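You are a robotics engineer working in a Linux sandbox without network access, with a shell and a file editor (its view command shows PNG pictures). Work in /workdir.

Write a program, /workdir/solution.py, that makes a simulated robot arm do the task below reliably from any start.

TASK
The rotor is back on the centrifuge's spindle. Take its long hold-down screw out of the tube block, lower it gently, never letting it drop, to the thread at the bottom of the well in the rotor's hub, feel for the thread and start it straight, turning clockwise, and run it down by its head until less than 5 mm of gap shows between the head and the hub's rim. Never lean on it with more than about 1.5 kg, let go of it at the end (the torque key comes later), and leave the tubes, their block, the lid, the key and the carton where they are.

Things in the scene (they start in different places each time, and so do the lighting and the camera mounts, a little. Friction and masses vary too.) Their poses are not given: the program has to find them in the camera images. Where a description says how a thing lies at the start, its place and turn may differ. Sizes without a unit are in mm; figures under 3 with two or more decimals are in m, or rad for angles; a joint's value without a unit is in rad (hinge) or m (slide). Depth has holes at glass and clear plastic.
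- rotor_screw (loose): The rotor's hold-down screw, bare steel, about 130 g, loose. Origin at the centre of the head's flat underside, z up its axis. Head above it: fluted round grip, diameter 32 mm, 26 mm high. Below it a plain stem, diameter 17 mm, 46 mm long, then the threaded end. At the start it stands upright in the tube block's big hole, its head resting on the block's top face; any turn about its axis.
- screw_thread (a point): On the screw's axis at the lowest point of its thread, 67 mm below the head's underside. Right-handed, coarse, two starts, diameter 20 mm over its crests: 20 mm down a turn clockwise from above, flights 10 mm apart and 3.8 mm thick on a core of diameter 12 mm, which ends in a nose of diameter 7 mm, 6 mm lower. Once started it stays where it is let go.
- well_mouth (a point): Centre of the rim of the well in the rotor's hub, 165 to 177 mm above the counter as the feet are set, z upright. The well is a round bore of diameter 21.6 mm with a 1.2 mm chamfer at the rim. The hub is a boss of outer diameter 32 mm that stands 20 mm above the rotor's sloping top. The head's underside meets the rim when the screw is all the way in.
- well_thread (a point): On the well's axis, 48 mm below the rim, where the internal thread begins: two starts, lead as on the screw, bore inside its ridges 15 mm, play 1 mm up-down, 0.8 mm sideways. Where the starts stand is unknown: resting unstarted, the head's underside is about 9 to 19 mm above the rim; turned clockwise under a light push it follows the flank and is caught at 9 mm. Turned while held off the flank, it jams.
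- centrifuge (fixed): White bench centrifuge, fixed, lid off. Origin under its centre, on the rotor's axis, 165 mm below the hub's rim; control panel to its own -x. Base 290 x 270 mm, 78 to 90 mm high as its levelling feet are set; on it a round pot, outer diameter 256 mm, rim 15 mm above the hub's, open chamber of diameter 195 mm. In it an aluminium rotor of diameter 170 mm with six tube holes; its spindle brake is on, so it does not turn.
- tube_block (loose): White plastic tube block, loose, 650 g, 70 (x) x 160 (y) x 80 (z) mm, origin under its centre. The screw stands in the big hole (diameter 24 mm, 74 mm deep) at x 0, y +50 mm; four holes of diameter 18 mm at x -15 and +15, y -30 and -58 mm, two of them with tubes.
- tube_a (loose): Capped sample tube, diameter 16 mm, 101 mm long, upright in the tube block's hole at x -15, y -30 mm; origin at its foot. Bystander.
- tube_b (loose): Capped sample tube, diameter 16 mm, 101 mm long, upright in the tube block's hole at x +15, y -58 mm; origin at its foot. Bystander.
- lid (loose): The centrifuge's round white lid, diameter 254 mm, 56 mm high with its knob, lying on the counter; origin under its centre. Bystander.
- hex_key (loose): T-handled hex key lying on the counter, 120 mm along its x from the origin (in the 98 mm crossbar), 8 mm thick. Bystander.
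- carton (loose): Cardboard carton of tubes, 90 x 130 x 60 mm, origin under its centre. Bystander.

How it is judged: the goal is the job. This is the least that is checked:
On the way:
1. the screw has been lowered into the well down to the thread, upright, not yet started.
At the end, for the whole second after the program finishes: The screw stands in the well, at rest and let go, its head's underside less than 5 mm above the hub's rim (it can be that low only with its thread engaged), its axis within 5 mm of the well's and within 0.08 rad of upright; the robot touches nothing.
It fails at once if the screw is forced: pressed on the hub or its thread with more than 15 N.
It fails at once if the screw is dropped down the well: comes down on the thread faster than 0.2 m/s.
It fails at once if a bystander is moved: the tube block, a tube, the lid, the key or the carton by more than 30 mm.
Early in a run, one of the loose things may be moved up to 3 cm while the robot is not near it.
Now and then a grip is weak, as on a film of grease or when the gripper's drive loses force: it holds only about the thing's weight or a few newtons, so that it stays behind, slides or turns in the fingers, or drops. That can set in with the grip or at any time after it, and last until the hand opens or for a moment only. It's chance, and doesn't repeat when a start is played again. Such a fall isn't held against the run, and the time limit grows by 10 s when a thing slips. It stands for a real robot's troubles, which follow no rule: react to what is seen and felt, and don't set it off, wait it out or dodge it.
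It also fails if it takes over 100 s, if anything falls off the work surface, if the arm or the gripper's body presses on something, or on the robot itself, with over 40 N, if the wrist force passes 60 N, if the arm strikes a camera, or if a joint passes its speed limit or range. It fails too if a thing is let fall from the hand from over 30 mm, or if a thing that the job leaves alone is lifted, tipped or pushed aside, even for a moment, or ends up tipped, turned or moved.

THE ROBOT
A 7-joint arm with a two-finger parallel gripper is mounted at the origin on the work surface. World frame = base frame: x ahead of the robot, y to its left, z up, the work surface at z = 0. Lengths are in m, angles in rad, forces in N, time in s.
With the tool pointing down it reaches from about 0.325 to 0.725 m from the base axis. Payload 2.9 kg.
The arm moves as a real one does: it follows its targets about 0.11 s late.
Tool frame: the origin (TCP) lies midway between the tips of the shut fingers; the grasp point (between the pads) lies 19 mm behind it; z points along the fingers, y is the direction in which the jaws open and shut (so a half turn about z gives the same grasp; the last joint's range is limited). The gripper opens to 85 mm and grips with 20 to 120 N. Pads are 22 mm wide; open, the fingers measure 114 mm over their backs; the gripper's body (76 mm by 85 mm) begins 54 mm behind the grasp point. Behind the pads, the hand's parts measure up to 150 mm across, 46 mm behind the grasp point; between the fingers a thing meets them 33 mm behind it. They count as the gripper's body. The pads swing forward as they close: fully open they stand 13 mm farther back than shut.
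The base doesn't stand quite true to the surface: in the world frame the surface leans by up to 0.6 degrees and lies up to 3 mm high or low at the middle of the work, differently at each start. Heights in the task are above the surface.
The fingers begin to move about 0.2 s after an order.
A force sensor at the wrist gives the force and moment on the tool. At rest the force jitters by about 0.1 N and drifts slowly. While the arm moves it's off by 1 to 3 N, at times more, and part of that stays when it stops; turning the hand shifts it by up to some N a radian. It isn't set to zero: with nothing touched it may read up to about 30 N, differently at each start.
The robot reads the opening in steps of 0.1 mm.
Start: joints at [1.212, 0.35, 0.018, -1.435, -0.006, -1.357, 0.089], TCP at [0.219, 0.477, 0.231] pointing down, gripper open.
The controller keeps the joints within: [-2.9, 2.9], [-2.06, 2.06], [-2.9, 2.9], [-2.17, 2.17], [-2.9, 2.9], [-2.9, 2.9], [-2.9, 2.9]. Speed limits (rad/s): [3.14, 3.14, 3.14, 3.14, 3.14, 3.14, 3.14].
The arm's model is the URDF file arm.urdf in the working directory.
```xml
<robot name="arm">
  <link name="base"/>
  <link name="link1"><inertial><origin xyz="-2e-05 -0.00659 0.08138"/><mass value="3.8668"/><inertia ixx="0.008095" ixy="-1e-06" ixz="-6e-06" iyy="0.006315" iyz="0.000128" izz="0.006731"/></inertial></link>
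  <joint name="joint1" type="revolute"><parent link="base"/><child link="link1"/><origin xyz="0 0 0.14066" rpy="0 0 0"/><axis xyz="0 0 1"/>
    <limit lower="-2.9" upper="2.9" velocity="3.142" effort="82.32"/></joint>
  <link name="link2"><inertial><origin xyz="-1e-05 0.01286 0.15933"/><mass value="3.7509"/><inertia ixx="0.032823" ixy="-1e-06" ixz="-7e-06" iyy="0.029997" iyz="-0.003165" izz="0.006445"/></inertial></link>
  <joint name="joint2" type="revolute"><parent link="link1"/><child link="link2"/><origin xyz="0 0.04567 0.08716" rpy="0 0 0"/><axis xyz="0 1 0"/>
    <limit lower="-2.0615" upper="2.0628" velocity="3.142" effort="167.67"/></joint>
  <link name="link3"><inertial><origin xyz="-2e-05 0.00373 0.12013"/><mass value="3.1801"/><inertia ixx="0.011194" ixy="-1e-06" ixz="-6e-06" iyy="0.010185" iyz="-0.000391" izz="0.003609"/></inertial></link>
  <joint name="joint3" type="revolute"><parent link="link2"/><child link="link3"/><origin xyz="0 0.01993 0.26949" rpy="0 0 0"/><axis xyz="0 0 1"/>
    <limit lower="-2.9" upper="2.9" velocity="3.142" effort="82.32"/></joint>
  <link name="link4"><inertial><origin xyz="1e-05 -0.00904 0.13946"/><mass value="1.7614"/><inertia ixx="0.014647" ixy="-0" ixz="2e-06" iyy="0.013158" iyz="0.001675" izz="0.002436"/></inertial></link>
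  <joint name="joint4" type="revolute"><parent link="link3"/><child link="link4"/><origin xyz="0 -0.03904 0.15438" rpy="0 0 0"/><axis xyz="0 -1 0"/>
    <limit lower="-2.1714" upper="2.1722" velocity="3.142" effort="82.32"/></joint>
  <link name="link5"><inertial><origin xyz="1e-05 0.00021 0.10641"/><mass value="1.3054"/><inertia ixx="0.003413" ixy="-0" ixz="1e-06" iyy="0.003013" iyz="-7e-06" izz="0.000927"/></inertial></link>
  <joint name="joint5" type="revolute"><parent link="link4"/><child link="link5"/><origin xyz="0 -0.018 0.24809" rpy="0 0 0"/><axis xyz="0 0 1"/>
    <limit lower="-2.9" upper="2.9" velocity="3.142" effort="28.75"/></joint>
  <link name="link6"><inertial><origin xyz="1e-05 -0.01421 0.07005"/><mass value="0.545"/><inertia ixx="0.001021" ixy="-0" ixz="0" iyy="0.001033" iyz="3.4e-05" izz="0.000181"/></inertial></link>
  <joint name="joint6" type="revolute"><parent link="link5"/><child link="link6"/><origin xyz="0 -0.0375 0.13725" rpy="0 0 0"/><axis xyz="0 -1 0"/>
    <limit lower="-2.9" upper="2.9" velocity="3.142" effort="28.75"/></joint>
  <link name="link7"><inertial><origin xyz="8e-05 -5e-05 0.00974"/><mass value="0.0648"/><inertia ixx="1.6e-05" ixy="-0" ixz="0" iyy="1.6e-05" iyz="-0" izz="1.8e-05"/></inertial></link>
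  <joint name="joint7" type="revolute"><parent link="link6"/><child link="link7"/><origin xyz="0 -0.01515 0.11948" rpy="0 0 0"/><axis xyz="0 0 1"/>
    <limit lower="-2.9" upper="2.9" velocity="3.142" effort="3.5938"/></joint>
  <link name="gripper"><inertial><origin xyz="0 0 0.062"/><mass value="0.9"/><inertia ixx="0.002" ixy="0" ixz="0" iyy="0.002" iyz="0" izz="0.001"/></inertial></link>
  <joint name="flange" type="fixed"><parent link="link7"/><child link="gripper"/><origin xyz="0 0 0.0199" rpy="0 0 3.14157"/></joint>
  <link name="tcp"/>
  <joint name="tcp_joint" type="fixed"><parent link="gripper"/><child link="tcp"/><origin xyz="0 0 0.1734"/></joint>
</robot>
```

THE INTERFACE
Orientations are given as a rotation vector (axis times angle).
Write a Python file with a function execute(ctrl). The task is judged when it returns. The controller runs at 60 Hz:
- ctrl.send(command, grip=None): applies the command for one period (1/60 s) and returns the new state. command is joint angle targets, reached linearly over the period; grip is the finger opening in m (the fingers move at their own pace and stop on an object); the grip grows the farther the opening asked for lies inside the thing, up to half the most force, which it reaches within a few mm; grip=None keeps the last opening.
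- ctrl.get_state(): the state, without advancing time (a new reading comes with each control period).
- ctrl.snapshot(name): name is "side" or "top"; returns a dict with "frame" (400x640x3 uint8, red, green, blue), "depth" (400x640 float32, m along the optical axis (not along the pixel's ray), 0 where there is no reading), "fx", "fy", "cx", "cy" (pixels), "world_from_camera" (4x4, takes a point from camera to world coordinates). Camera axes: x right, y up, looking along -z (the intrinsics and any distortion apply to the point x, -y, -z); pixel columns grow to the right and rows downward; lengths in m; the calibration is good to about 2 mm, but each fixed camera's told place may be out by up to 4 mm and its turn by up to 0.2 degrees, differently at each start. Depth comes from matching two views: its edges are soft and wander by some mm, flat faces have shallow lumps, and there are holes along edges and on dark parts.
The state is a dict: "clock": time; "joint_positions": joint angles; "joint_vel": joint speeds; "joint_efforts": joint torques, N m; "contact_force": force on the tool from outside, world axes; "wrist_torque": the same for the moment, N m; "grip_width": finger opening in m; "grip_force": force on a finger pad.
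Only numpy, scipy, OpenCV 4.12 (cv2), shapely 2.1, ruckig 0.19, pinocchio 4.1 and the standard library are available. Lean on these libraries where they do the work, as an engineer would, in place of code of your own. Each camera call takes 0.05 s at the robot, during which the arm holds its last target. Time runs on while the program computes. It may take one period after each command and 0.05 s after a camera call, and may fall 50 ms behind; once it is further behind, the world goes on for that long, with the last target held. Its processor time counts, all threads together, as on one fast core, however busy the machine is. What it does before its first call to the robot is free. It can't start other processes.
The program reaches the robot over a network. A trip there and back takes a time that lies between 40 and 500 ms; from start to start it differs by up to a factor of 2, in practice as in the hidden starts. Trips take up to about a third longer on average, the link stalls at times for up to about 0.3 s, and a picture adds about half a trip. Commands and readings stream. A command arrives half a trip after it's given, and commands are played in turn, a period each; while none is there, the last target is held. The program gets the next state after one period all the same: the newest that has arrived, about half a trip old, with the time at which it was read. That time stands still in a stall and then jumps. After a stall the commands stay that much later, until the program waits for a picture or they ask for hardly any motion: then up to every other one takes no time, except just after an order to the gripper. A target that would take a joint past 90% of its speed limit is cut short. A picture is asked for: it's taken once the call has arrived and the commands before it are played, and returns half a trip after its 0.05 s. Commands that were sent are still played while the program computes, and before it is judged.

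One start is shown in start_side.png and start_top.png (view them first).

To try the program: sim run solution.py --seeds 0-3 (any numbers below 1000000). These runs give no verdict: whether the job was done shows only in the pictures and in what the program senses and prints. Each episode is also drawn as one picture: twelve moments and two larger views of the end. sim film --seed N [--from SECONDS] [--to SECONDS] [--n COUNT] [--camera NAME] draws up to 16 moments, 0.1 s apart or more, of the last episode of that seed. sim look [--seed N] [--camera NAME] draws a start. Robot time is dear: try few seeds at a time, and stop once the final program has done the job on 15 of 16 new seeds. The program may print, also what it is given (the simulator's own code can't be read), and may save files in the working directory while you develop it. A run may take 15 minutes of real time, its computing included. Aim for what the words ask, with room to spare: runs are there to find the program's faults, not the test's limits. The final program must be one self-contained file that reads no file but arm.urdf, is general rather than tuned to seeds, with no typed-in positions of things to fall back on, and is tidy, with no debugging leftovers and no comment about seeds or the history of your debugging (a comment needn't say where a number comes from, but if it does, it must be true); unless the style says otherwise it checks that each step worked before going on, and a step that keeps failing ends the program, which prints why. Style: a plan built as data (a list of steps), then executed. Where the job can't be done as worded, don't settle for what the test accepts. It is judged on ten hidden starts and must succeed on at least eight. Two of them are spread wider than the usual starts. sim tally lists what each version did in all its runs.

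View /workdir/start_side.png

View /workdir/start_top.png

```bash
cd /workdir; ls -la; cat arm.urdf | head -80; sim --help; sim run --help; sim film --help; sim look --help; nproc; python3 -V
```

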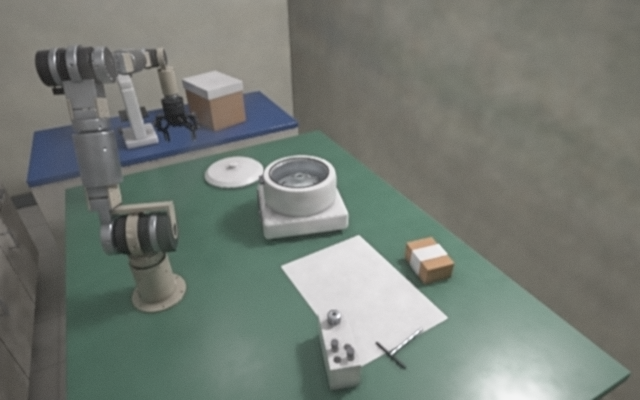

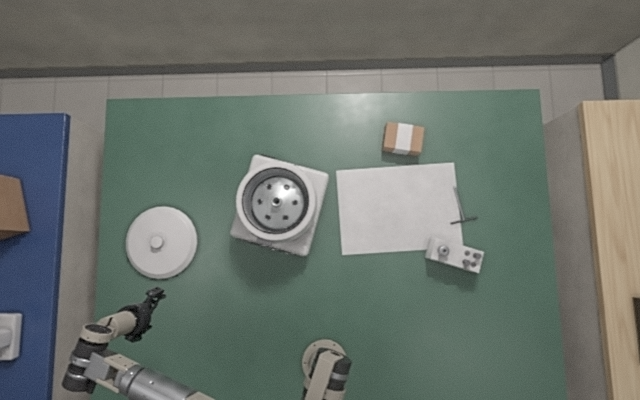

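```text
total 640
drwxr-xr-x  3 agent agent   4096 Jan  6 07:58 .
drwxr-xr-x 23 root  root    4096 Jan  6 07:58 ..
-rw-r--r--  1 agent agent   3473 Jan  1  1970 arm.urdf
drwxr-xr-x  2 agent agent   4096 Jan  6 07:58 pics
-rw-r--r--  1 agent agent 300079 Jan  1  1970 start_side.png
-rw-r--r--  1 agent agent 333300 Jan  1  1970 start_top.png
<robot name="arm">
  <link name="base"/>
  <link name="link1"><inertial><origin xyz="-2e-05 -0.00659 0.08138"/><mass value="3.8668"/><inertia ixx="0.008095" ixy="-1e-06" ixz="-6e-06" iyy="0.006315" iyz="0.000128" izz="0.006731"/></inertial></link>
  <joint name="joint1" type="revolute"><parent link="base"/><child link="link1"/><origin xyz="0 0 0.14066" rpy="0 0 0"/><axis xyz="0 0 1"/>
    <limit lower="-2.9" upper="2.9" velocity="3.142" effort="82.32"/></joint>
  <link name="link2"><inertial><origin xyz="-1e-05 0.01286 0.15933"/><mass value="3.7509"/><inertia ixx="0.032823" ixy="-1e-06" ixz="-7e-06" iyy="0.029997" iyz="-0.003165" izz="0.006445"/></inertial></link>
  <joint name="joint2" type="revolute"><parent link="link1"/><child link="link2"/><origin xyz="0 0.04567 0.08716" rpy="0 0 0"/><axis xyz="0 1 0"/>
    <limit lower="-2.0615" upper="2.0628" velocity="3.142" effort="167.67"/></joint>
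  <link name="link3"><inertial><origin xyz="-2e-05 0.00373 0.12013"/><mass value="3.1801"/><inertia ixx="0.011194" ixy="-1e-06" ixz="-6e-06" iyy="0.010185" iyz="-0.000391" izz="0.003609"/></inertial></link>
  <joint name="joint3" type="revolute"><parent link="link2"/><child link="link3"/><origin xyz="0 0.01993 0.26949" rpy="0 0 0"/><axis xyz="0 0 1"/>
    <limit lower="-2.9" upper="2.9" velocity="3.142" effort="82.32"/></joint>
  <link name="link4"><inertial><origin xyz="1e-05 -0.00904 0.13946"/><mass value="1.7614"/><inertia ixx="0.014647" ixy="-0" ixz="2e-06" iyy="0.013158" iyz="0.001675" izz="0.002436"/></inertial></link>
  <joint name="joint4" type="revolute"><parent link="link3"/><child link="link4"/><origin xyz="0 -0.03904 0.15438" rpy="0 0 0"/><axis xyz="0 -1 0"/>
    <limit lower="-2.1714" upper="2.1722" velocity="3.142" effort="82.32"/></joint>
  <link name="link5"><inertial><origin xyz="1e-05 0.00021 0.10641"/><mass value="1.3054"/><inertia ixx="0.003413" ixy="-0" ixz="1e-06" iyy="0.003013" iyz="-7e-06" izz="0.000927"/></inertial></link>
  <joint name="joint5" type="revolute"><parent link="link4"/><child link="link5"/><origin xyz="0 -0.018 0.24809" rpy="0 0 0"/><axis xyz="0 0 1"/>
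    <limit lower="-2.9" upper="2.9" velocity="3.142" effort="28.75"/></joint>
  <link name="link6"><inertial><origin xyz="1e-05 -0.01421 0.07005"/><mass value="0.545"/><inertia ixx="0.001021" ixy="-0" ixz="0" iyy="0.001033" iyz="3.4e-05" izz="0.000181"/></inertial></link>
  <joint name="joint6" type="revolute"><parent link="link5"/><child link="link6"/><origin xyz="0 -0.0375 0.13725" rpy="0 0 0"/><axis xyz="0 -1 0"/>
    <limit lower="-2.9" upper="2.9" velocity="3.142" effort="28.75"/></joint>
  <link name="link7"><inertial><origin xyz="8e-05 -5e-05 0.00974"/><mass value="0.0648"/><inertia ixx="1.6e-05" ixy="-0" ixz="0" iyy="1.6e-05" iyz="-0" izz="1.8e-05"/></inertial></link>
  <joint name="joint7" type="revolute"><parent link="link6"/><child link="link7"/><origin xyz="0 -0.01515 0.11948" rpy="0 0 0"/><axis xyz="0 0 1"/>
    <limit lower="-2.9" upper="2.9" velocity="3.142" effort="3.5938"/></joint>
  <link name="gripper"><inertial><origin xyz="0 0 0.062"/><mass value="0.9"/><inertia ixx="0.002" ixy="0" ixz="0" iyy="0.002" iyz="0" izz="0.001"/></inertial></link>
  <joint name="flange" type="fixed"><parent link="link7"/><child link="gripper"/><origin xyz="0 0 0.0199" rpy="0 0 3.14157"/></joint>
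  <link name="tcp"/>
  <joint name="tcp_joint" type="fixed"><parent link="gripper"/><child link="tcp"/><origin xyz="0 0 0.1734"/></joint>
</robot>usage: sim [-h] {run,look,film,tally} ...

positional arguments:
  {run,look,film,tally}

options:
  -h, --help            show this help message and exit
usage: sim run [-h] [--seeds SEEDS] [--film] program

positional arguments:
  program

options:
  -h, --help     show this help message and exit
  --seeds SEEDS
  --film
usage: sim film [-h] [--seed SEED] [--from START] [--to STOP] [--n N]
                [--camera CAMERA]

options:
  -h, --help       show this help message and exit
  --seed SEED
  --from START
  --to STOP
  --n N
  --camera CAMERA
usage: sim look [-h] [--seed SEED] [--camera CAMERA]

options:
  -h, --help       show this help message and exit
  --seed SEED
  --camera CAMERA
4
Python 3.13.15
```

```bash
cd /workdir; mkdir -p data; cat > probe.py <<'E'
import numpy as np, pickle, time, os
def execute(ctrl):
    s=ctrl.get_state(); print(s)
    out={'s':s,'top':[],'side':[]}
    for i in range(4):
        for n in ('top','side'):
            out[n].append(ctrl.snapshot(n)); print(n, ctrl.get_state()['clock'])
    q=np.array(s['joint_positions'])
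    L=[]
    for i in range(30):
        s=ctrl.send(q); L.append(round(s['clock'],3))
    print(L)
    k=len([f for f in os.listdir('data') if f.startswith('snap')])
    pickle.dump(out,open(f'data/snap_{os.getpid()}_{int(time.time()*1000)%100000000}.pkl','wb'))
    for n in ('top','side'):
        print({k:v for k,v in out[n][0].items() if k not in('frame','depth')})
E
sim run probe.py --seeds 0-3; ls -la data pics
```

```text
seed 0: ran (3.6 s)
  peaks (forces smoothed over 0.04 s; joint_speed as a share of its limit): {'wrist_N': 0.06, 'joint_speed': 0.0}
  printed:
    {'clock': 0.0, 'joint_positions': array([ 1.20942624,  0.34979858,  0.02224236, -1.43475758, -0.00615137,
           -1.35570779,  0.09075134]), 'joint_vel': array([-5.30649193e-04, -1.01536889e-03, -5.05376928e-04,  9.43896573e-04,
           -4.08431061e-04,  6.25609035e-04, -5.82741481e-05]), 'joint_efforts': array([ -0.08915042, -35.42545959,  -1.54232997,  17.22445541,
            -2.07839019,  -0.06573145,   0.05002701]), 'contact_force': array([  4.56585748,   8.86686246, -14.85781723]), 'wrist_torque': array([ 0.20436495, -0.26592013, -0.09730047]), 'grip_force': 0.0, 'grip_width': 0.08536500000000001}
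    top 0.1667
    side 0.3833
    top 0.5917
    side 0.8
    top 1.025
    side 1.2583
    top 1.475
    side 1.675
    [1.692, 1.717, 1.733, 1.75, 1.767, 1.783, 1.8, 1.817, 1.833, 1.85, 1.867, 1.883, 1.9, 1.917, 1.925, 1.95, 1.967, 1.983, 2.0, 2.008, 2.025, 2.05, 2.058, 2.083, 2.1, 2.117, 2.133, 2.15, 2.167, 2.183]
    {'fx': 395.34200862072925, 'fy': 395.34200862072925, 'cx': 314.776052758836, 'cy': 197.43225515176994, 'world_from_camera': array([[-0.00591856,  0.99394821, -0.1096901 ,  0.39680314],
           [-0.99997535, -0.00629724, -0.00310616, -0.00355294],
           [-0.00377811,  0.10966901,  0.99396098,  1.38607789],
           [ 0.        ,  0.        ,  0.        ,  1.        ]])}
    {'fx': 409.351070160066, 'fy': 409.351070160066, 'cx': 315.6079358384895, 'cy': 201.96896120186867, 'world_from_camera': array([[ 0.89042384,  0.25002694, -0.38030503,  0.02797046],
           [-0.4550946 ,  0.49986558, -0.73690116, -0.98946853],
           [ 0.00585625,  0.82922912,  0.55887813,  0.87715852],
           [ 0.        ,  0.        ,  0.        ,  1.        ]])}
seed 1: ran (3.88 s)
  peaks (forces smoothed over 0.04 s; joint_speed as a share of its limit): {'wrist_N': 0.3, 'joint_speed': 0.01}
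  printed:
    {'clock': 0.0, 'joint_positions': array([ 1.21609239e+00,  3.49803536e-01,  2.22981613e-02, -1.43476545e+00,
           -1.11570942e-03, -1.35675024e+00,  9.10055709e-02]), 'joint_vel': array([ 0.00128798, -0.0011253 ,  0.00286636,  0.00140914,  0.00282996,
            0.00086073,  0.00030002]), 'joint_efforts': array([ -0.62257962, -35.06354796,  -1.576639  ,  17.34240077,
            -1.08668219,   0.04921088,   0.04918049]), 'contact_force': array([ 1.34564223, -8.38795421, -3.82953306]), 'wrist_torque': array([-0.088578  ,  0.02907652, -0.1068766 ]), 'grip_force': 0.0, 'grip_width': 0.08536500000000001}
    top 0.175
    side 0.4333
    top 0.6833
    side 0.9583
    top 1.1917
    side 1.45
    top 1.6917
    side 1.95
    [1.958, 1.975, 2.0, 2.008, 2.025, 2.042, 2.058, 2.075, 2.092, 2.108, 2.125, 2.142, 2.15, 2.183, 2.2, 2.217, 2.233, 2.242, 2.242, 2.258, 2.292, 2.308, 2.333, 2.35, 2.358, 2.375, 2.392, 2.417, 2.425, 2.433]
    {'fx': 395.34200862072925, 'fy': 395.34200862072925, 'cx': 314.776052758836, 'cy': 197.43225515176994, 'world_from_camera': array([[-2.04775366e-02,  9.93856466e-01, -1.08765783e-01,
             3.92299939e-01],
           [-9.99790255e-01, -2.03930192e-02,  1.88945086e-03,
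             1.44325422e-02],
           [-3.40219744e-04,  1.08781661e-01,  9.94065609e-01,
             1.40779880e+00],
           [ 0.00000000e+00,  0.00000000e+00,  0.00000000e+00,
             1.00000000e+00]])}
    {'fx': 409.351070160066, 'fy': 409.351070160066, 'cx': 315.6079358384895, 'cy': 201.96896120186867, 'world_from_camera': array([[ 0.88098938,  0.29281486, -0.37164118,  0.03440573],
           [-0.47226084,  0.49646484, -0.72834906, -0.96920353],
           [-0.02876465,  0.81717937,  0.57566524,  0.89974679],
           [ 0.        ,  0.        ,  0.        ,  1.        ]])}
seed 2: ran (3.85 s)
  peaks (forces smoothed over 0.04 s; joint_speed as a share of its limit): {'wrist_N': 0.18, 'joint_speed': 0.01}
  printed:
    {'clock': 0.0, 'joint_positions': array([ 1.20863279,  0.35472461,  0.02222263, -1.43476434, -0.00615829,
           -1.3556927 ,  0.09078252]), 'joint_vel': array([ 0.00054672,  0.0002697 ,  0.00041651,  0.00013305, -0.00065351,
            0.00063044,  0.00016182]), 'joint_efforts': array([-3.92089878e-01, -2.37088513e+01, -1.57769033e+00,  1.71885240e+01,
           -2.05761919e+00, -8.97786477e-02, -8.70668989e-03]), 'contact_force': array([ -0.34056125,  -3.24984366, -12.73325643]), 'wrist_torque': array([ 0.12584624,  0.16900523, -0.04746188]), 'grip_force': 0.0, 'grip_width': 0.08536500000000001}
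    top 0.175
    side 0.4333
    top 0.6833
    side 0.9167
    top 1.1667
    side 1.425
    top 1.65
    side 1.9
    [1.917, 1.933, 1.95, 1.967, 1.983, 2.0, 2.017, 2.033, 2.058, 2.075, 2.083, 2.1, 2.108, 2.125, 2.15, 2.167, 2.183, 2.2, 2.217, 2.242, 2.258, 2.267, 2.292, 2.308, 2.325, 2.342, 2.358, 2.375, 2.392, 2.408]
    {'fx': 395.34200862072925, 'fy': 395.34200862072925, 'cx': 314.776052758836, 'cy': 197.43225515176994, 'world_from_camera': array([[ 0.01240912,  0.9933469 , -0.11448991,  0.38767333],
           [-0.99976775,  0.01434321,  0.01608473,  0.02130208],
           [ 0.01761987,  0.11426373,  0.99329419,  1.41064263],
           [ 0.        ,  0.        ,  0.        ,  1.        ]])}
    {'fx': 409.351070160066, 'fy': 409.351070160066, 'cx': 315.6079358384895, 'cy': 201.96896120186867, 'world_from_camera': array([[ 0.88042012,  0.26961064, -0.39009039,  0.02186933],
           [-0.47413565,  0.51347189, -0.71522164, -0.97418526],
           [ 0.00746909,  0.81465129,  0.579903  ,  0.90874452],
           [ 0.        ,  0.        ,  0.        ,  1.        ]])}
seed 3: ran (3.71 s)
  peaks (forces smoothed over 0.04 s; joint_speed as a share of its limit): {'wrist_N': 0.35, 'joint_speed': 0.01}
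  printed:
    {'clock': 0.0, 'joint_positions': array([ 1.20789633,  0.35472119,  0.02219698, -1.4347575 , -0.00604309,
           -1.35552711,  0.09121109]), 'joint_vel': array([-7.24782103e-03,  2.28344183e-04,  7.05541353e-04,  1.30936731e-03,
           -7.67736490e-05, -1.22801701e-03, -2.79973753e-04]), 'joint_efforts': array([-2.00138336e-02, -2.36701176e+01, -1.41377643e+00,  1.71264243e+01,
           -2.04561713e+00, -3.15217571e-02,  6.05222898e-02]), 'contact_force': array([ 4.16542073, -0.0515096 ,  0.32110202]), 'wrist_torque': array([-0.00025021, -0.05724109, -0.0314254 ]), 'grip_force': 0.0, 'grip_width': 0.08536500000000001}
    top 0.1667
    side 0.4
    top 0.6333
    side 0.8667
    top 1.0917
    side 1.325
    top 1.5583
    side 1.7917
    [1.808, 1.825, 1.842, 1.85, 1.875, 1.883, 1.9, 1.917, 1.933, 1.958, 1.967, 1.983, 2.0, 2.025, 2.033, 2.05, 2.075, 2.092, 2.108, 2.125, 2.133, 2.15, 2.158, 2.175, 2.208, 2.225, 2.225, 2.242, 2.267, 2.292]
    {'fx': 395.34200862072925, 'fy': 395.34200862072925, 'cx': 314.776052758836, 'cy': 197.43225515176994, 'world_from_camera': array([[ 0.02336571,  0.99503928, -0.09669991,  0.39048667],
           [-0.99967152,  0.02223601, -0.01274387,  0.01091328],
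           [-0.01053043,  0.09696592,  0.99523199,  1.40683794],
           [ 0.        ,  0.        ,  0.        ,  1.        ]])}
    {'fx': 409.351070160066, 'fy': 409.351070160066, 'cx': 315.6079358384895, 'cy': 201.96896120186867, 'world_from_camera': array([[ 0.88339327,  0.2491062 , -0.39694135, -0.00127036],
           [-0.46831662,  0.50034959, -0.72823749, -0.96515104],
           [ 0.01720097,  0.82921432,  0.55866603,  0.86931882],
           [ 0.        ,  0.        ,  0.        ,  1.        ]])}
seed 0 drawn, picture: /workdir/pics/film_4_0.png
seed 1 drawn, picture: /workdir/pics/film_4_1.png
seed 2 drawn, picture: /workdir/pics/film_4_2.png
seed 3 drawn, picture: /workdir/pics/film_4_3.png
4 run
data:
total 56024
drwxr-xr-x 2 agent agent     4096 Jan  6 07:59 .
drwxr-xr-x 4 agent agent     4096 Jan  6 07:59 ..
-rw-r--r-- 1 agent agent 14339231 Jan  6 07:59 snap_922_22387395.pkl
-rw-r--r-- 1 agent agent 14339231 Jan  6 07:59 snap_924_22387523.pkl
-rw-r--r-- 1 agent agent 14339231 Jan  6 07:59 snap_926_22387501.pkl
-rw-r--r-- 1 agent agent 14339231 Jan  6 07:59 snap_930_22387499.pkl

pics:
total 4348
drwxr-xr-x 2 agent agent    4096 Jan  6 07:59 .
drwxr-xr-x 4 agent agent    4096 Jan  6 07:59 ..
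-rw-r--r-- 1 agent agent 1083226 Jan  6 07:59 film_4_0.png
-rw-r--r-- 1 agent agent 1058889 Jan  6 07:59 film_4_1.png
-rw-r--r-- 1 agent agent 1117636 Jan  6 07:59 film_4_2.png
-rw-r--r-- 1 agent agent 1178277 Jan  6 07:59 film_4_3.png
```

```bash
cd /workdir; cat > view.py <<'E'
import pickle,glob,numpy as np,cv2
fs=sorted(glob.glob('data/snap*'))
def cloud(s):
    d=s['depth'];v,u=np.mgrid[:400,:640]
    p=np.stack([(u-s['cx'])/s['fx']*d,-(v-s['cy'])/s['fy']*d,-d],-1)
    T=s['world_from_camera'];return p@T[:3,:3].T+T[:3,3]
if __name__=='__main__':
  rows=[]
  for f in fs:
    o=pickle.load(open(f,'rb'))
    r=[]
    for n in('top','side'):
        s=o[n][0];P=cloud(s)
        h=cv2.applyColorMap(np.clip((P[...,2]+.02)/.24*255,0,255).astype(np.uint8),cv2.COLORMAP_TURBO);h[s['depth']==0]=0
        r+=[s['frame'][...,::-1],h]
    rows.append(np.hstack(r))
  cv2.imwrite('pics/v.png',np.vstack(rows))
E
python3 view.py
```

View /workdir/pics/v.png

View /workdir/pics/film_4_0.png

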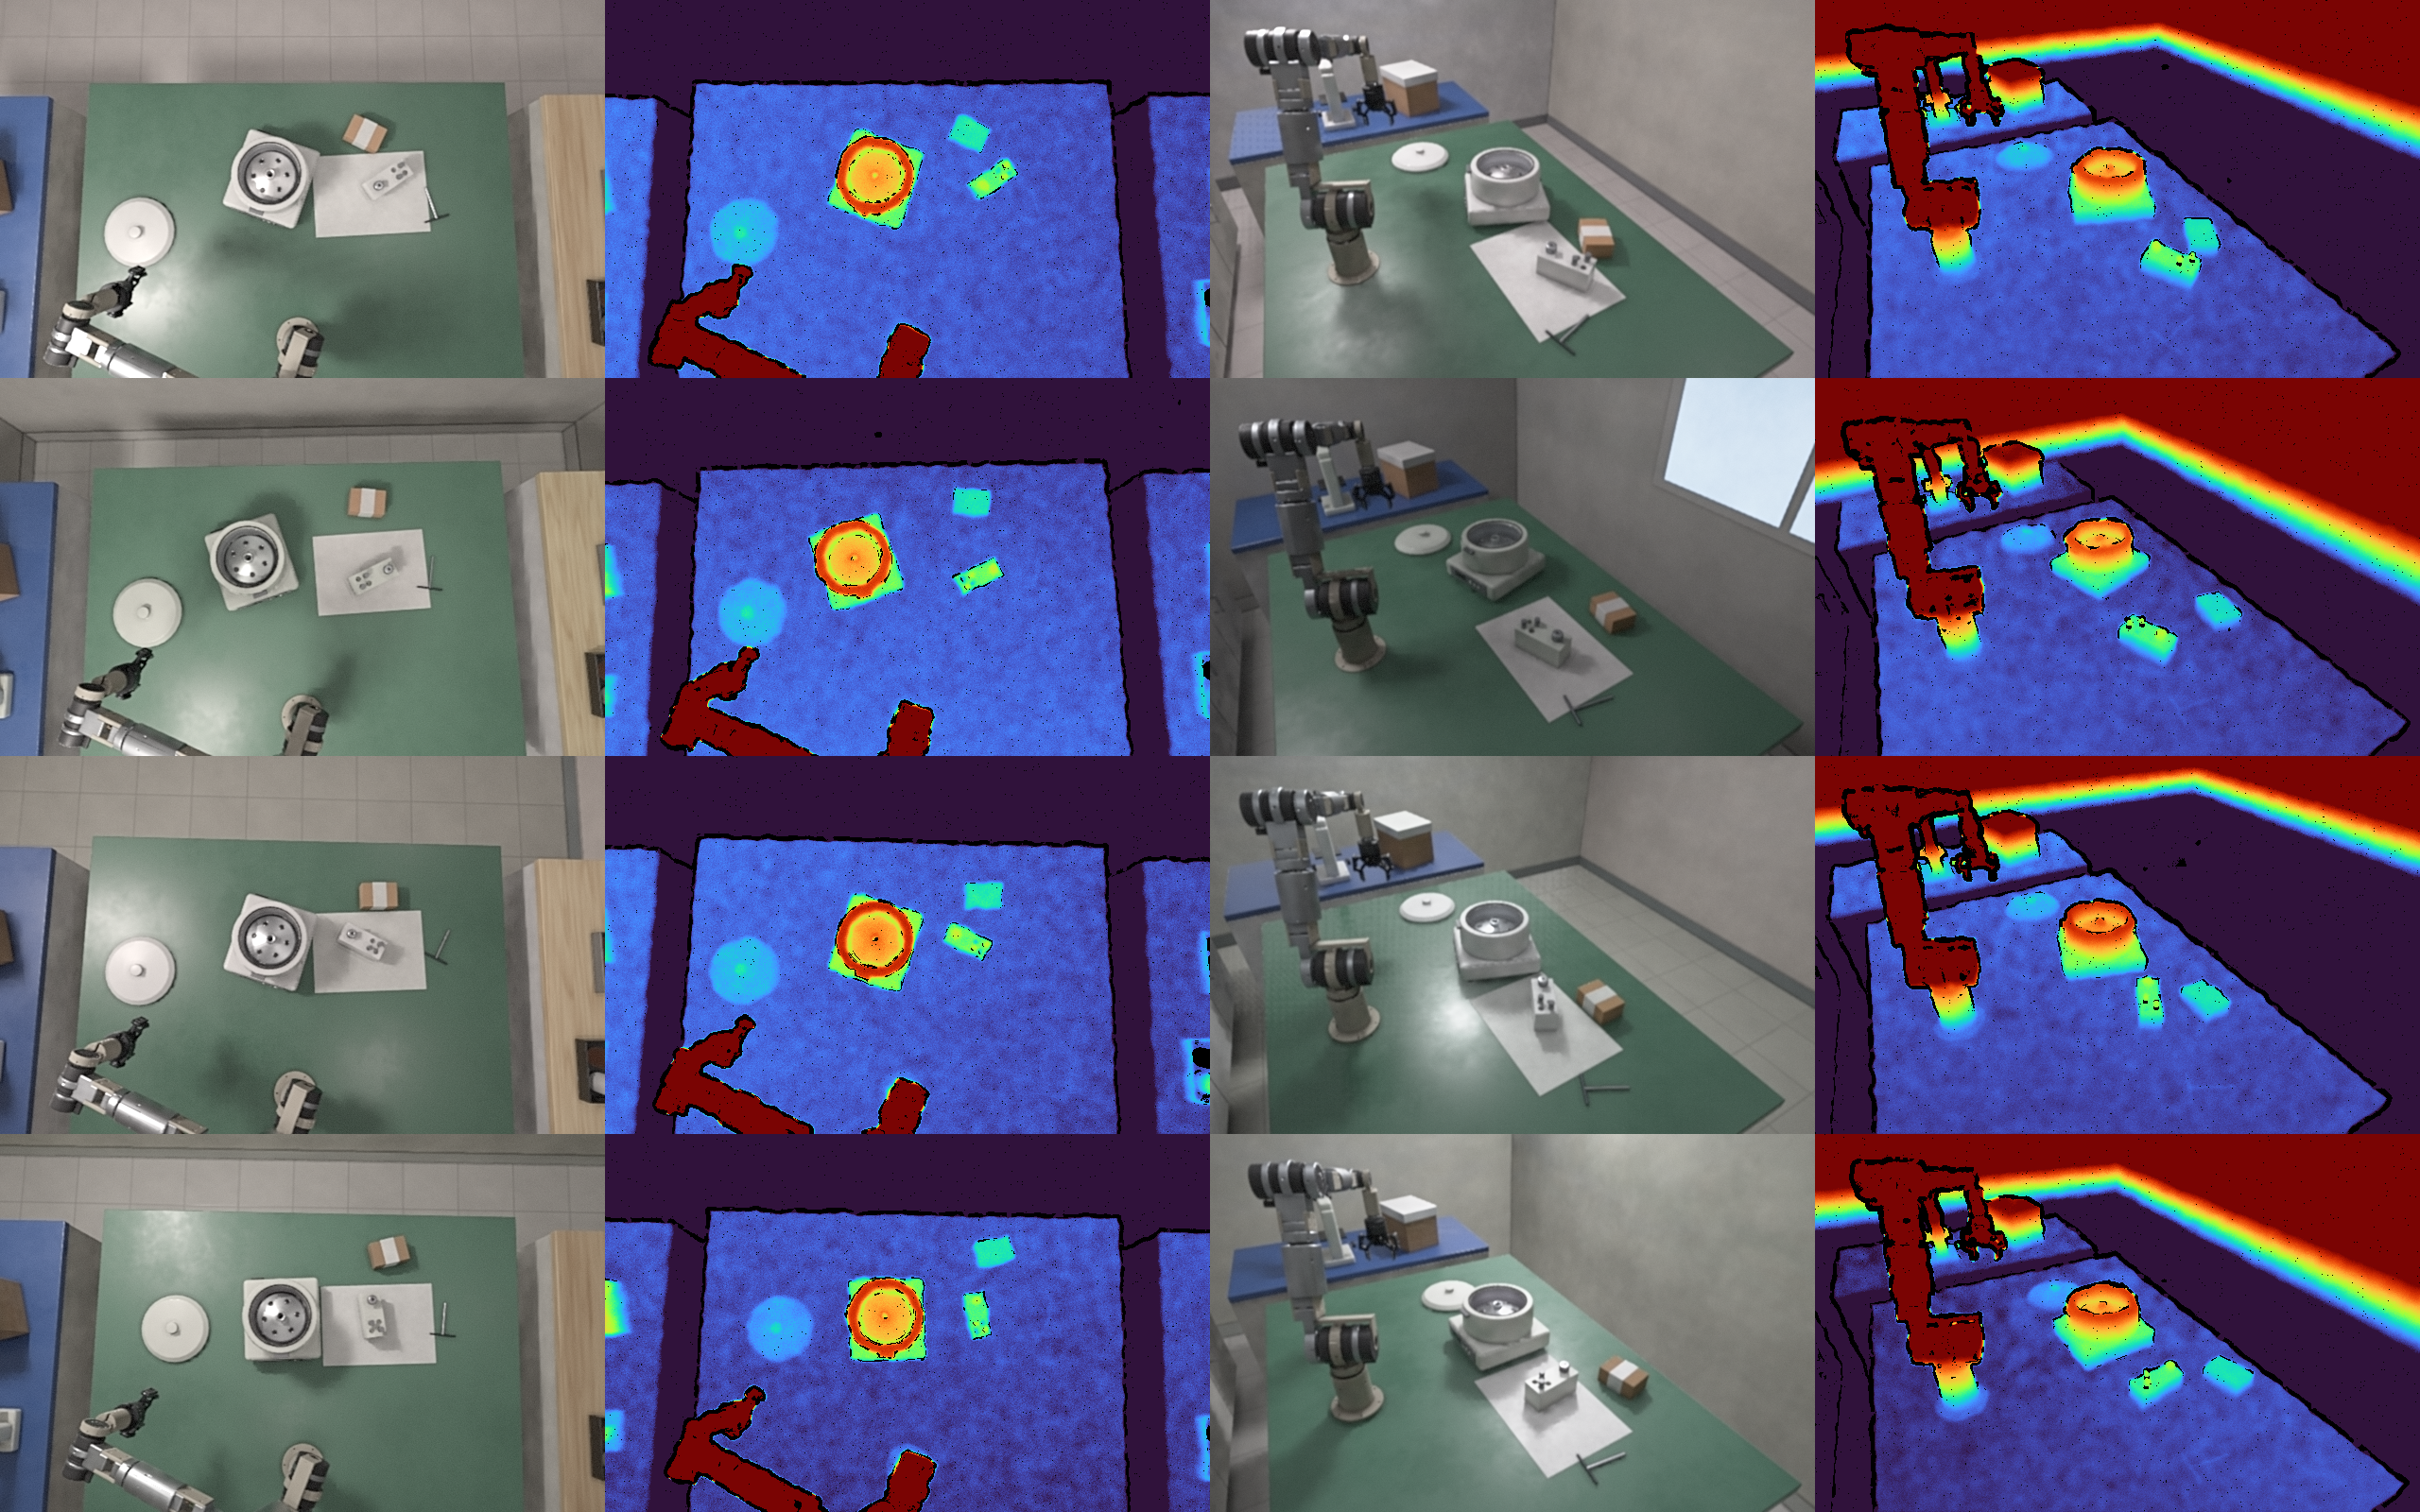

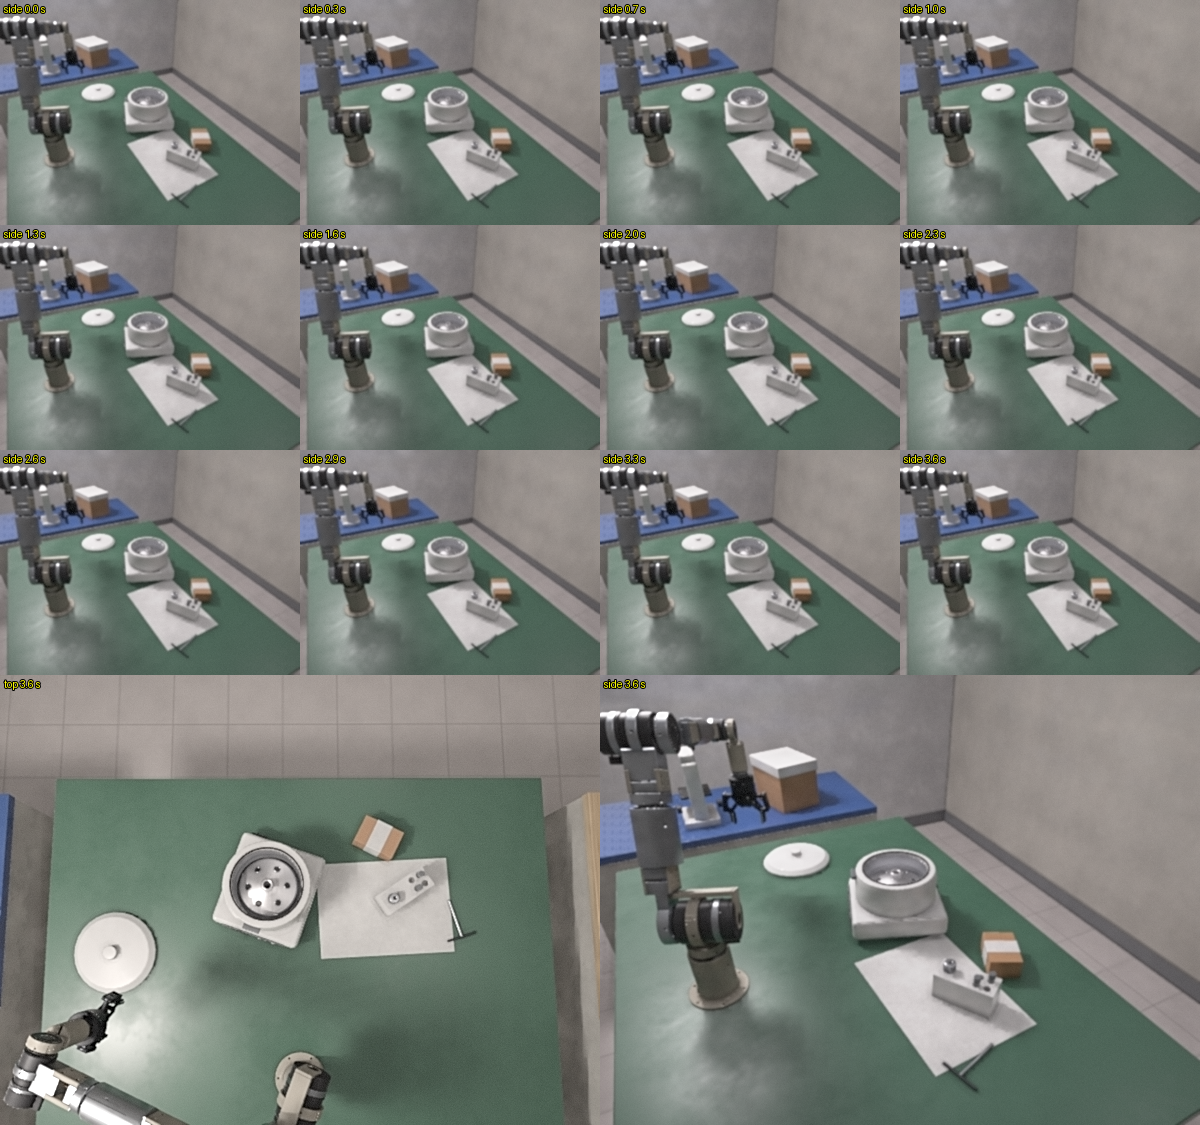

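```bash
cd /workdir; cat > view2.py <<'E'
from view import *
cs=[((290,185),(410,190)),((262,190),(395,205)),((286,195),(385,195)),((296,192),(395,190))]
ss=[((316,185),(375,275)),((305,170),(352,280)),((302,180),(352,255)),((305,180),(358,260))]
rows=[]
for f,c,c2 in zip(fs,cs,ss):
    o=pickle.load(open(f,'rb'));r=[]
    for n,cc in(('top',c),('side',c2)):
      im=np.mean([s['frame'] for s in o[n]],0).astype(np.uint8)[...,::-1]
      P=cloud(o[n][0]);
      for (u,v),w,z0,z1 in((cc[0],48,.12,.21),(cc[1],36,.04,.12)):
        h=cv2.applyColorMap(np.clip((P[...,2]-z0)/(z1-z0)*255,0,255).astype(np.uint8),cv2.COLORMAP_TURBO);h[o[n][0]['depth']==0]=0
        r.append(cv2.resize(im[v-w:v+w,u-w:u+w],(400,400),interpolation=cv2.INTER_CUBIC))
        if n=='top':r.append(cv2.resize(h[v-w:v+w,u-w:u+w],(400,400),interpolation=cv2.INTER_NEAREST))
    rows.append(np.hstack(r))
    d=np.array([s['depth'] for s in o['top']])[:,250:300,350:450];d[d==0]=np.nan
    print(np.nanmean(np.nanstd(d,0)), np.nanstd(cloud(o['top'][0])[250:300,350:450,2][d[0]>0]), np.std([s['frame'][250:300,350:450].astype(float) for s in o['top']],0).mean())
cv2.imwrite('pics/v.png',np.vstack(rows))
E
python3 view2.py
```

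View /workdir/pics/v.png

```text
0.0024655445 0.003619177633470619 1.7974130247031905
0.002474277 0.003524942982959834 1.8034228958861467
0.0025490655 0.003625008753876996 1.8120231585045532
0.0025209626 0.003573747038702694 1.8688758017833602
```

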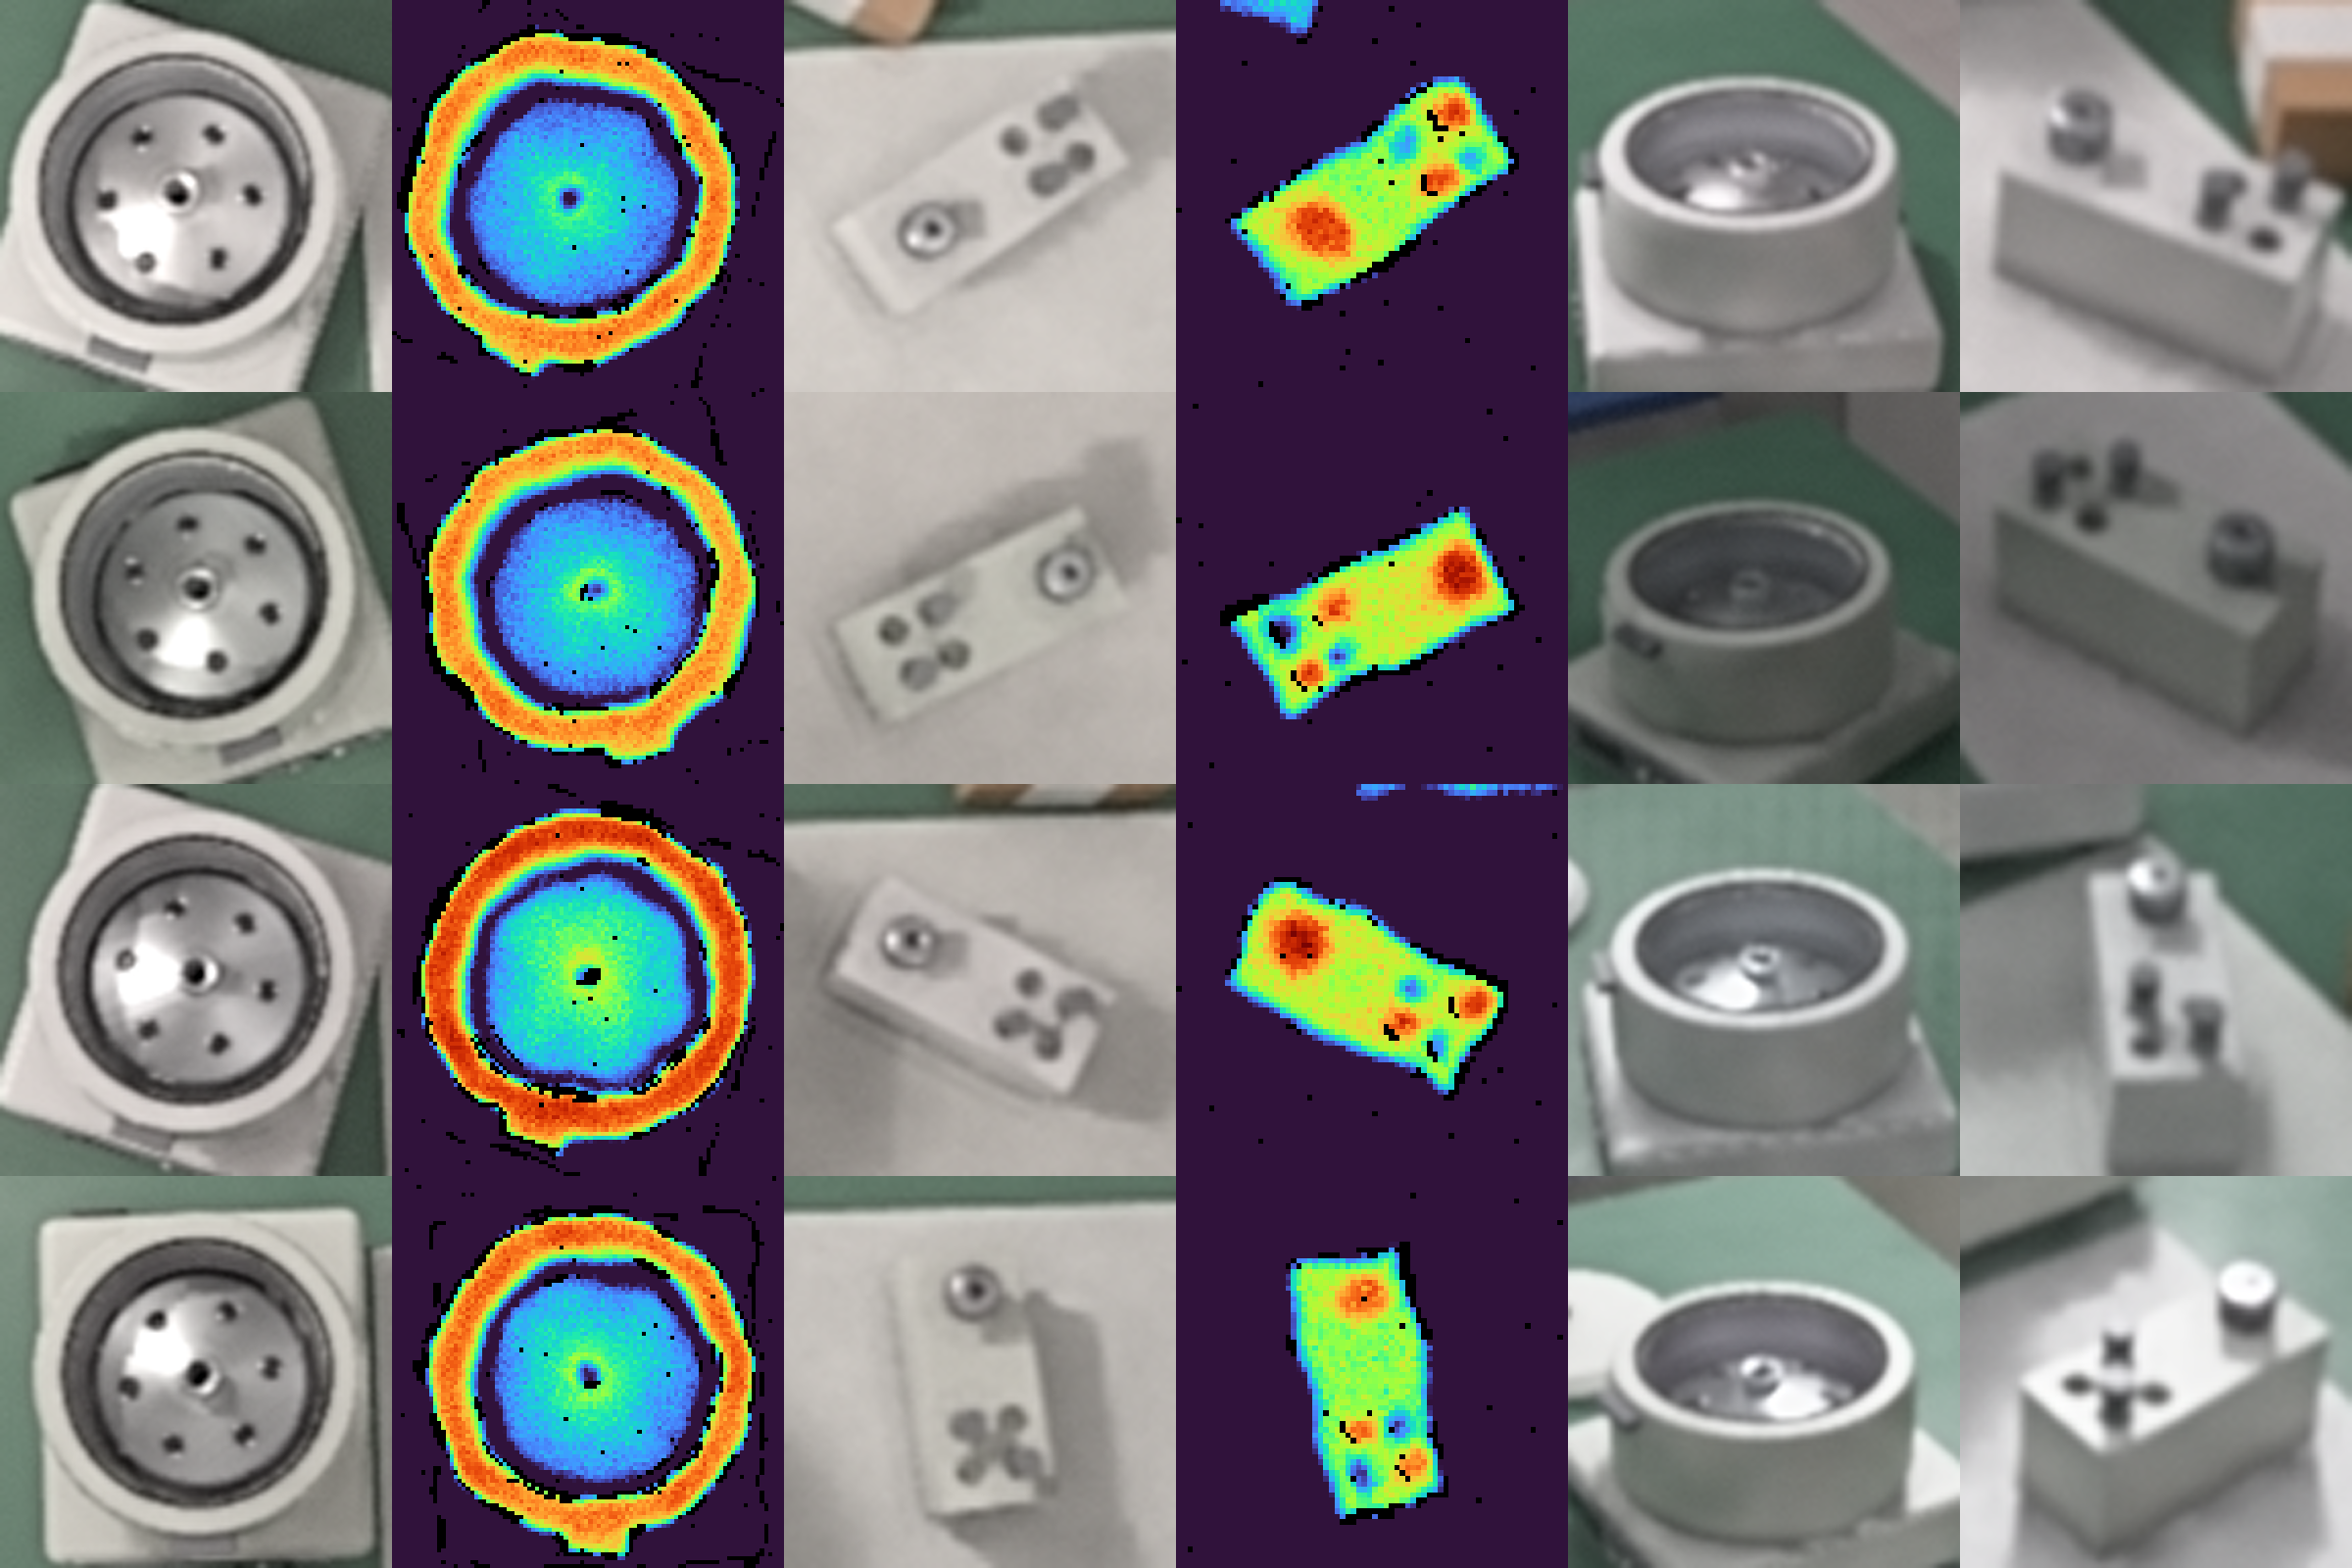

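```bash
cd /workdir; cat > vis.py <<'E'
import numpy as np, cv2
from scipy import ndimage
POT_R_IN=0.0975; POT_R_OUT=0.128; POT_OVER_HUB=0.015
BLOCK_H=0.080; HEAD_H=0.026; HEAD_D=0.032
CELL=0.003; X0,Y0,NX,NY=0.0,-0.81,300,540

class View:
    def __init__(self, shots):
        s=shots[0]
        self.f=np.array([s['fx'],s['fy']]); self.c=np.array([s['cx'],s['cy']])
        T=np.asarray(s['world_from_camera']); self.R=T[:3,:3]*[1,-1,-1]; self.eye=T[:3,3]
        self.grey=np.mean([cv2.cvtColor(s['frame'],cv2.COLOR_RGB2GRAY) for s in shots],0).astype(np.float32)
        d=np.array([s['depth'] for s in shots]); n=(d>0).sum(0)
        self.depth=d.sum(0)/np.maximum(n,1)
        v,u=np.nonzero(n)
        self.points=self.eye+self.rays(np.c_[u,v])*self.depth[v,u,None]
    def rays(self,uv):
        xy=(np.asarray(uv,float)-self.c)/self.f
        return np.concatenate([xy,np.ones_like(xy[...,:1])],-1)@self.R.T
    def project(self,p):
        q=(p-self.eye)@self.R
        return q[...,:2]/q[...,2:]*self.f+self.c
    def sample(self,p):
        uv=self.project(p)
        return ndimage.map_coordinates(self.grey,[uv[...,1],uv[...,0]],order=1,mode='nearest')

def fit_counter(view):
    p=view.points[::7]
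    p=p[(p[:,0]>0.1)&(p[:,0]<0.8)&(abs(p[:,1])<0.6)&(abs(p[:,2])<0.03)]
    A=np.c_[p[:,:2],np.ones(len(p))]; keep=np.ones(len(p),bool)
    for tol in(0.012,0.008,0.007,0.007):
        plane=np.linalg.lstsq(A[keep],p[keep,2],rcond=None)[0]
        keep=abs(A@plane-p[:,2])<tol
    return plane
def heights(p,plane): return p[...,2]-p[...,:2]@plane[:2]-plane[2]
def raster(view,plane):
    p=view.points; h=heights(p,plane)
    i=np.round((p[:,0]-X0)/CELL).astype(int); j=np.round((p[:,1]-Y0)/CELL).astype(int)
    ok=(i>=0)&(i<NX)&(j>=0)&(j<NY)&(h>-0.03)&(h<0.25)
    k=i[ok]*NY+j[ok]
    n=np.bincount(k,minlength=NX*NY).reshape(NX,NY).astype(np.float32)
    s=np.bincount(k,h[ok],NX*NY).reshape(NX,NY).astype(np.float32)
    return s/np.maximum(n,1), (n>0)
def ring(r0,r1):
    n=int(r1/CELL)+1; r=np.hypot(*np.mgrid[-n:n+1,-n:n+1])*CELL
    k=((r>=r0)&(r<=r1)).astype(np.float32); return k/k.sum()
def share(mask,seen,r0,r1):
    k=ring(r0,r1)
    return cv2.filter2D((mask&seen).astype(np.float32),-1,k)/np.maximum(cv2.filter2D(seen.astype(np.float32),-1,k),0.4)
def peak(score):
    i,j=np.unravel_index(np.argmax(score),score.shape)
    return np.array([X0+i*CELL,Y0+j*CELL]),score[i,j]
def on_plane(xy,plane,h):
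    return np.concatenate([xy,(xy@plane[:2]+plane[2]+h)[...,None]],-1)
def edge_circle(view,plane,xy,h,radius,span):
    a=np.linspace(0,2*np.pi,120,endpoint=False); u=np.c_[np.cos(a),np.sin(a)]
    for span in(span,0.005):
        r=radius+np.arange(-span,span,0.0004)
        g=view.sample(on_plane(xy+u[:,None]*r[None,:,None],plane,h))
        slope=ndimage.gaussian_filter1d(g,4,axis=1,order=1,mode='nearest')
        e=r[slope.argmax(1)]-radius
        A=np.c_[u,np.ones(len(a))]; w=np.ones(len(a))
        for _ in range(8):
            x=np.linalg.lstsq(A*w[:,None],e*w,rcond=None)[0]; res=e-A@x
            w=1/np.sqrt(1+(res/0.0007)**2)
        xy=xy+x[:2]; radius+=x[2]
    return xy,radius,np.median(abs(res))
def find_hub(view,plane):
    H,seen=raster(view,plane)
    xy,sc=peak(share((H>0.165)&(H<0.207),seen,0.102,0.124)*share((H>0.11)&(H<0.18),seen,0.02,0.07))
    p=view.points; r=np.hypot(*(p[:,:2]-xy).T); h=heights(p,plane)
    top=np.median(h[(r>0.107)&(r<0.120)&(h>0.16)&(h<0.21)])
    c,rad,res=edge_circle(view,plane,xy,top,POT_R_IN,0.010)
    return on_plane(c,plane,top-POT_OVER_HUB),dict(sc=sc,xy=xy,top=top,rad=rad,res=res)
def find_screw(view,plane):
    H,seen=raster(view,plane)
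    score=share((H>0.094)&(H<0.118),seen,0,0.013)*share((H>0.066)&(H<0.092),seen,0.022,0.031)
    xy,sc=peak(cv2.GaussianBlur(score,(0,0),1))
    top=BLOCK_H+HEAD_H
    p=view.points; h=heights(p,plane)
    for _ in range(3):
        w=np.clip(h-0.088,0,0.014)*(np.hypot(*(p[:,:2]-xy).T)<0.024)
        xy=w@p[:,:2]/w.sum()
    step=0.0005; g=np.arange(-0.022,0.0221,step)
    grid=xy+np.stack(np.meshgrid(g,g,indexing='ij'),-1)
    im=view.sample(on_plane(grid,plane,top))
    blob=ndimage.gaussian_laplace(im,0.0035/step)
    blob[np.hypot(*np.meshgrid(g,g))>0.008]=-1e9
    i,j=np.unravel_index(blob.argmax(),blob.shape)
    return on_plane(grid[i,j],plane,top),dict(sc=sc,xy=xy,im=im,blob=blob[i,j]*49)
if __name__=='__main__':
    import pickle,glob,time
    np.set_printoptions(precision=4,suppress=True)
    for f in sorted(glob.glob('data/snap*')):
        o=pickle.load(open(f,'rb'));t=time.time()
        v=View(o['top'][:2]);pl=fit_counter(v);hub,i=find_hub(v,pl);s,j=find_screw(v,pl);j.pop('im')
        print(time.time()-t,pl,hub,i,'\n',s,j)
        v=View(o['side'][:2]);pl2=fit_counter(v)
        p=v.points; r=np.hypot(*(p[:,:2]-hub[:2]).T); h=heights(p,pl2)
        print('  side',pl2,edge_circle(v,pl2,hub[:2],i['top'],POT_R_IN,0.012))
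E
python3 vis.py
```

```text
0.13532042503356934 [0.0007 0.0061 0.006 ] [0.576  0.0927 0.1703] {'sc': np.float32(0.904482), 'xy': array([0.573, 0.096]), 'top': np.float64(0.17838802851113866), 'rad': np.float64(0.1039528784345681), 'res': np.float64(0.00034870635106125765)} 
 [ 0.5416 -0.2788  0.1107] {'sc': np.float32(0.8361597), 'xy': array([ 0.5426, -0.2768]), 'blob': np.float32(53.32285)}
  side [-0.0028  0.0079  0.005 ] (array([0.5718, 0.0911]), np.float64(0.10478965836278703), np.float64(0.00042367431559524034))
0.11200428009033203 [-0.0101  0.002   0.0104] [0.5582 0.1794 0.1693] {'sc': np.float32(0.9246576), 'xy': array([0.558, 0.18 ]), 'top': np.float64(0.1792320843419957), 'rad': np.float64(0.10385131038008258), 'res': np.float64(0.0004314754314135213)} 
 [ 0.5133 -0.3047  0.1106] {'sc': np.float32(0.8722566), 'xy': array([ 0.5138, -0.3032]), 'blob': np.float32(41.724934)}
  side [-0.0086 -0.0008  0.0023] (array([0.5648, 0.1764]), np.float64(0.10455139343002214), np.float64(0.00034121018589606655))
0.09770631790161133 [0.0045 0.0068 0.0039] [0.5445 0.0938 0.1796] {'sc': np.float32(0.98012775), 'xy': array([0.543, 0.096]), 'top': np.float64(0.1876001107221757), 'rad': np.float64(0.10392893011920265), 'res': np.float64(0.00027824315147547405)} 
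 [ 0.5745 -0.1894  0.1112] {'sc': np.float32(0.90294725), 'xy': array([ 0.5735, -0.1874]), 'blob': np.float32(45.509335)}
  side [ 0.006   0.0086 -0.0004] (array([0.5467, 0.0967]), np.float64(0.10427160594054634), np.float64(0.0004176021366215433))
0.09034466743469238 [ 0.01    0.0002 -0.0055] [0.5262 0.0856 0.1728] {'sc': np.float32(0.9681621), 'xy': array([0.528, 0.084]), 'top': np.float64(0.1880015093366918), 'rad': np.float64(0.1040921539032516), 'res': np.float64(0.0002361217054169668)} 
 [ 0.599  -0.2323  0.1064] {'sc': np.float32(0.7667488), 'xy': array([ 0.5965, -0.2298]), 'blob': np.float32(44.00393)}
  side [ 0.0125  0.0003 -0.0087] (array([0.5243, 0.0844]), np.float64(0.10350140373294012), np.float64(0.0005793660739408398))
```

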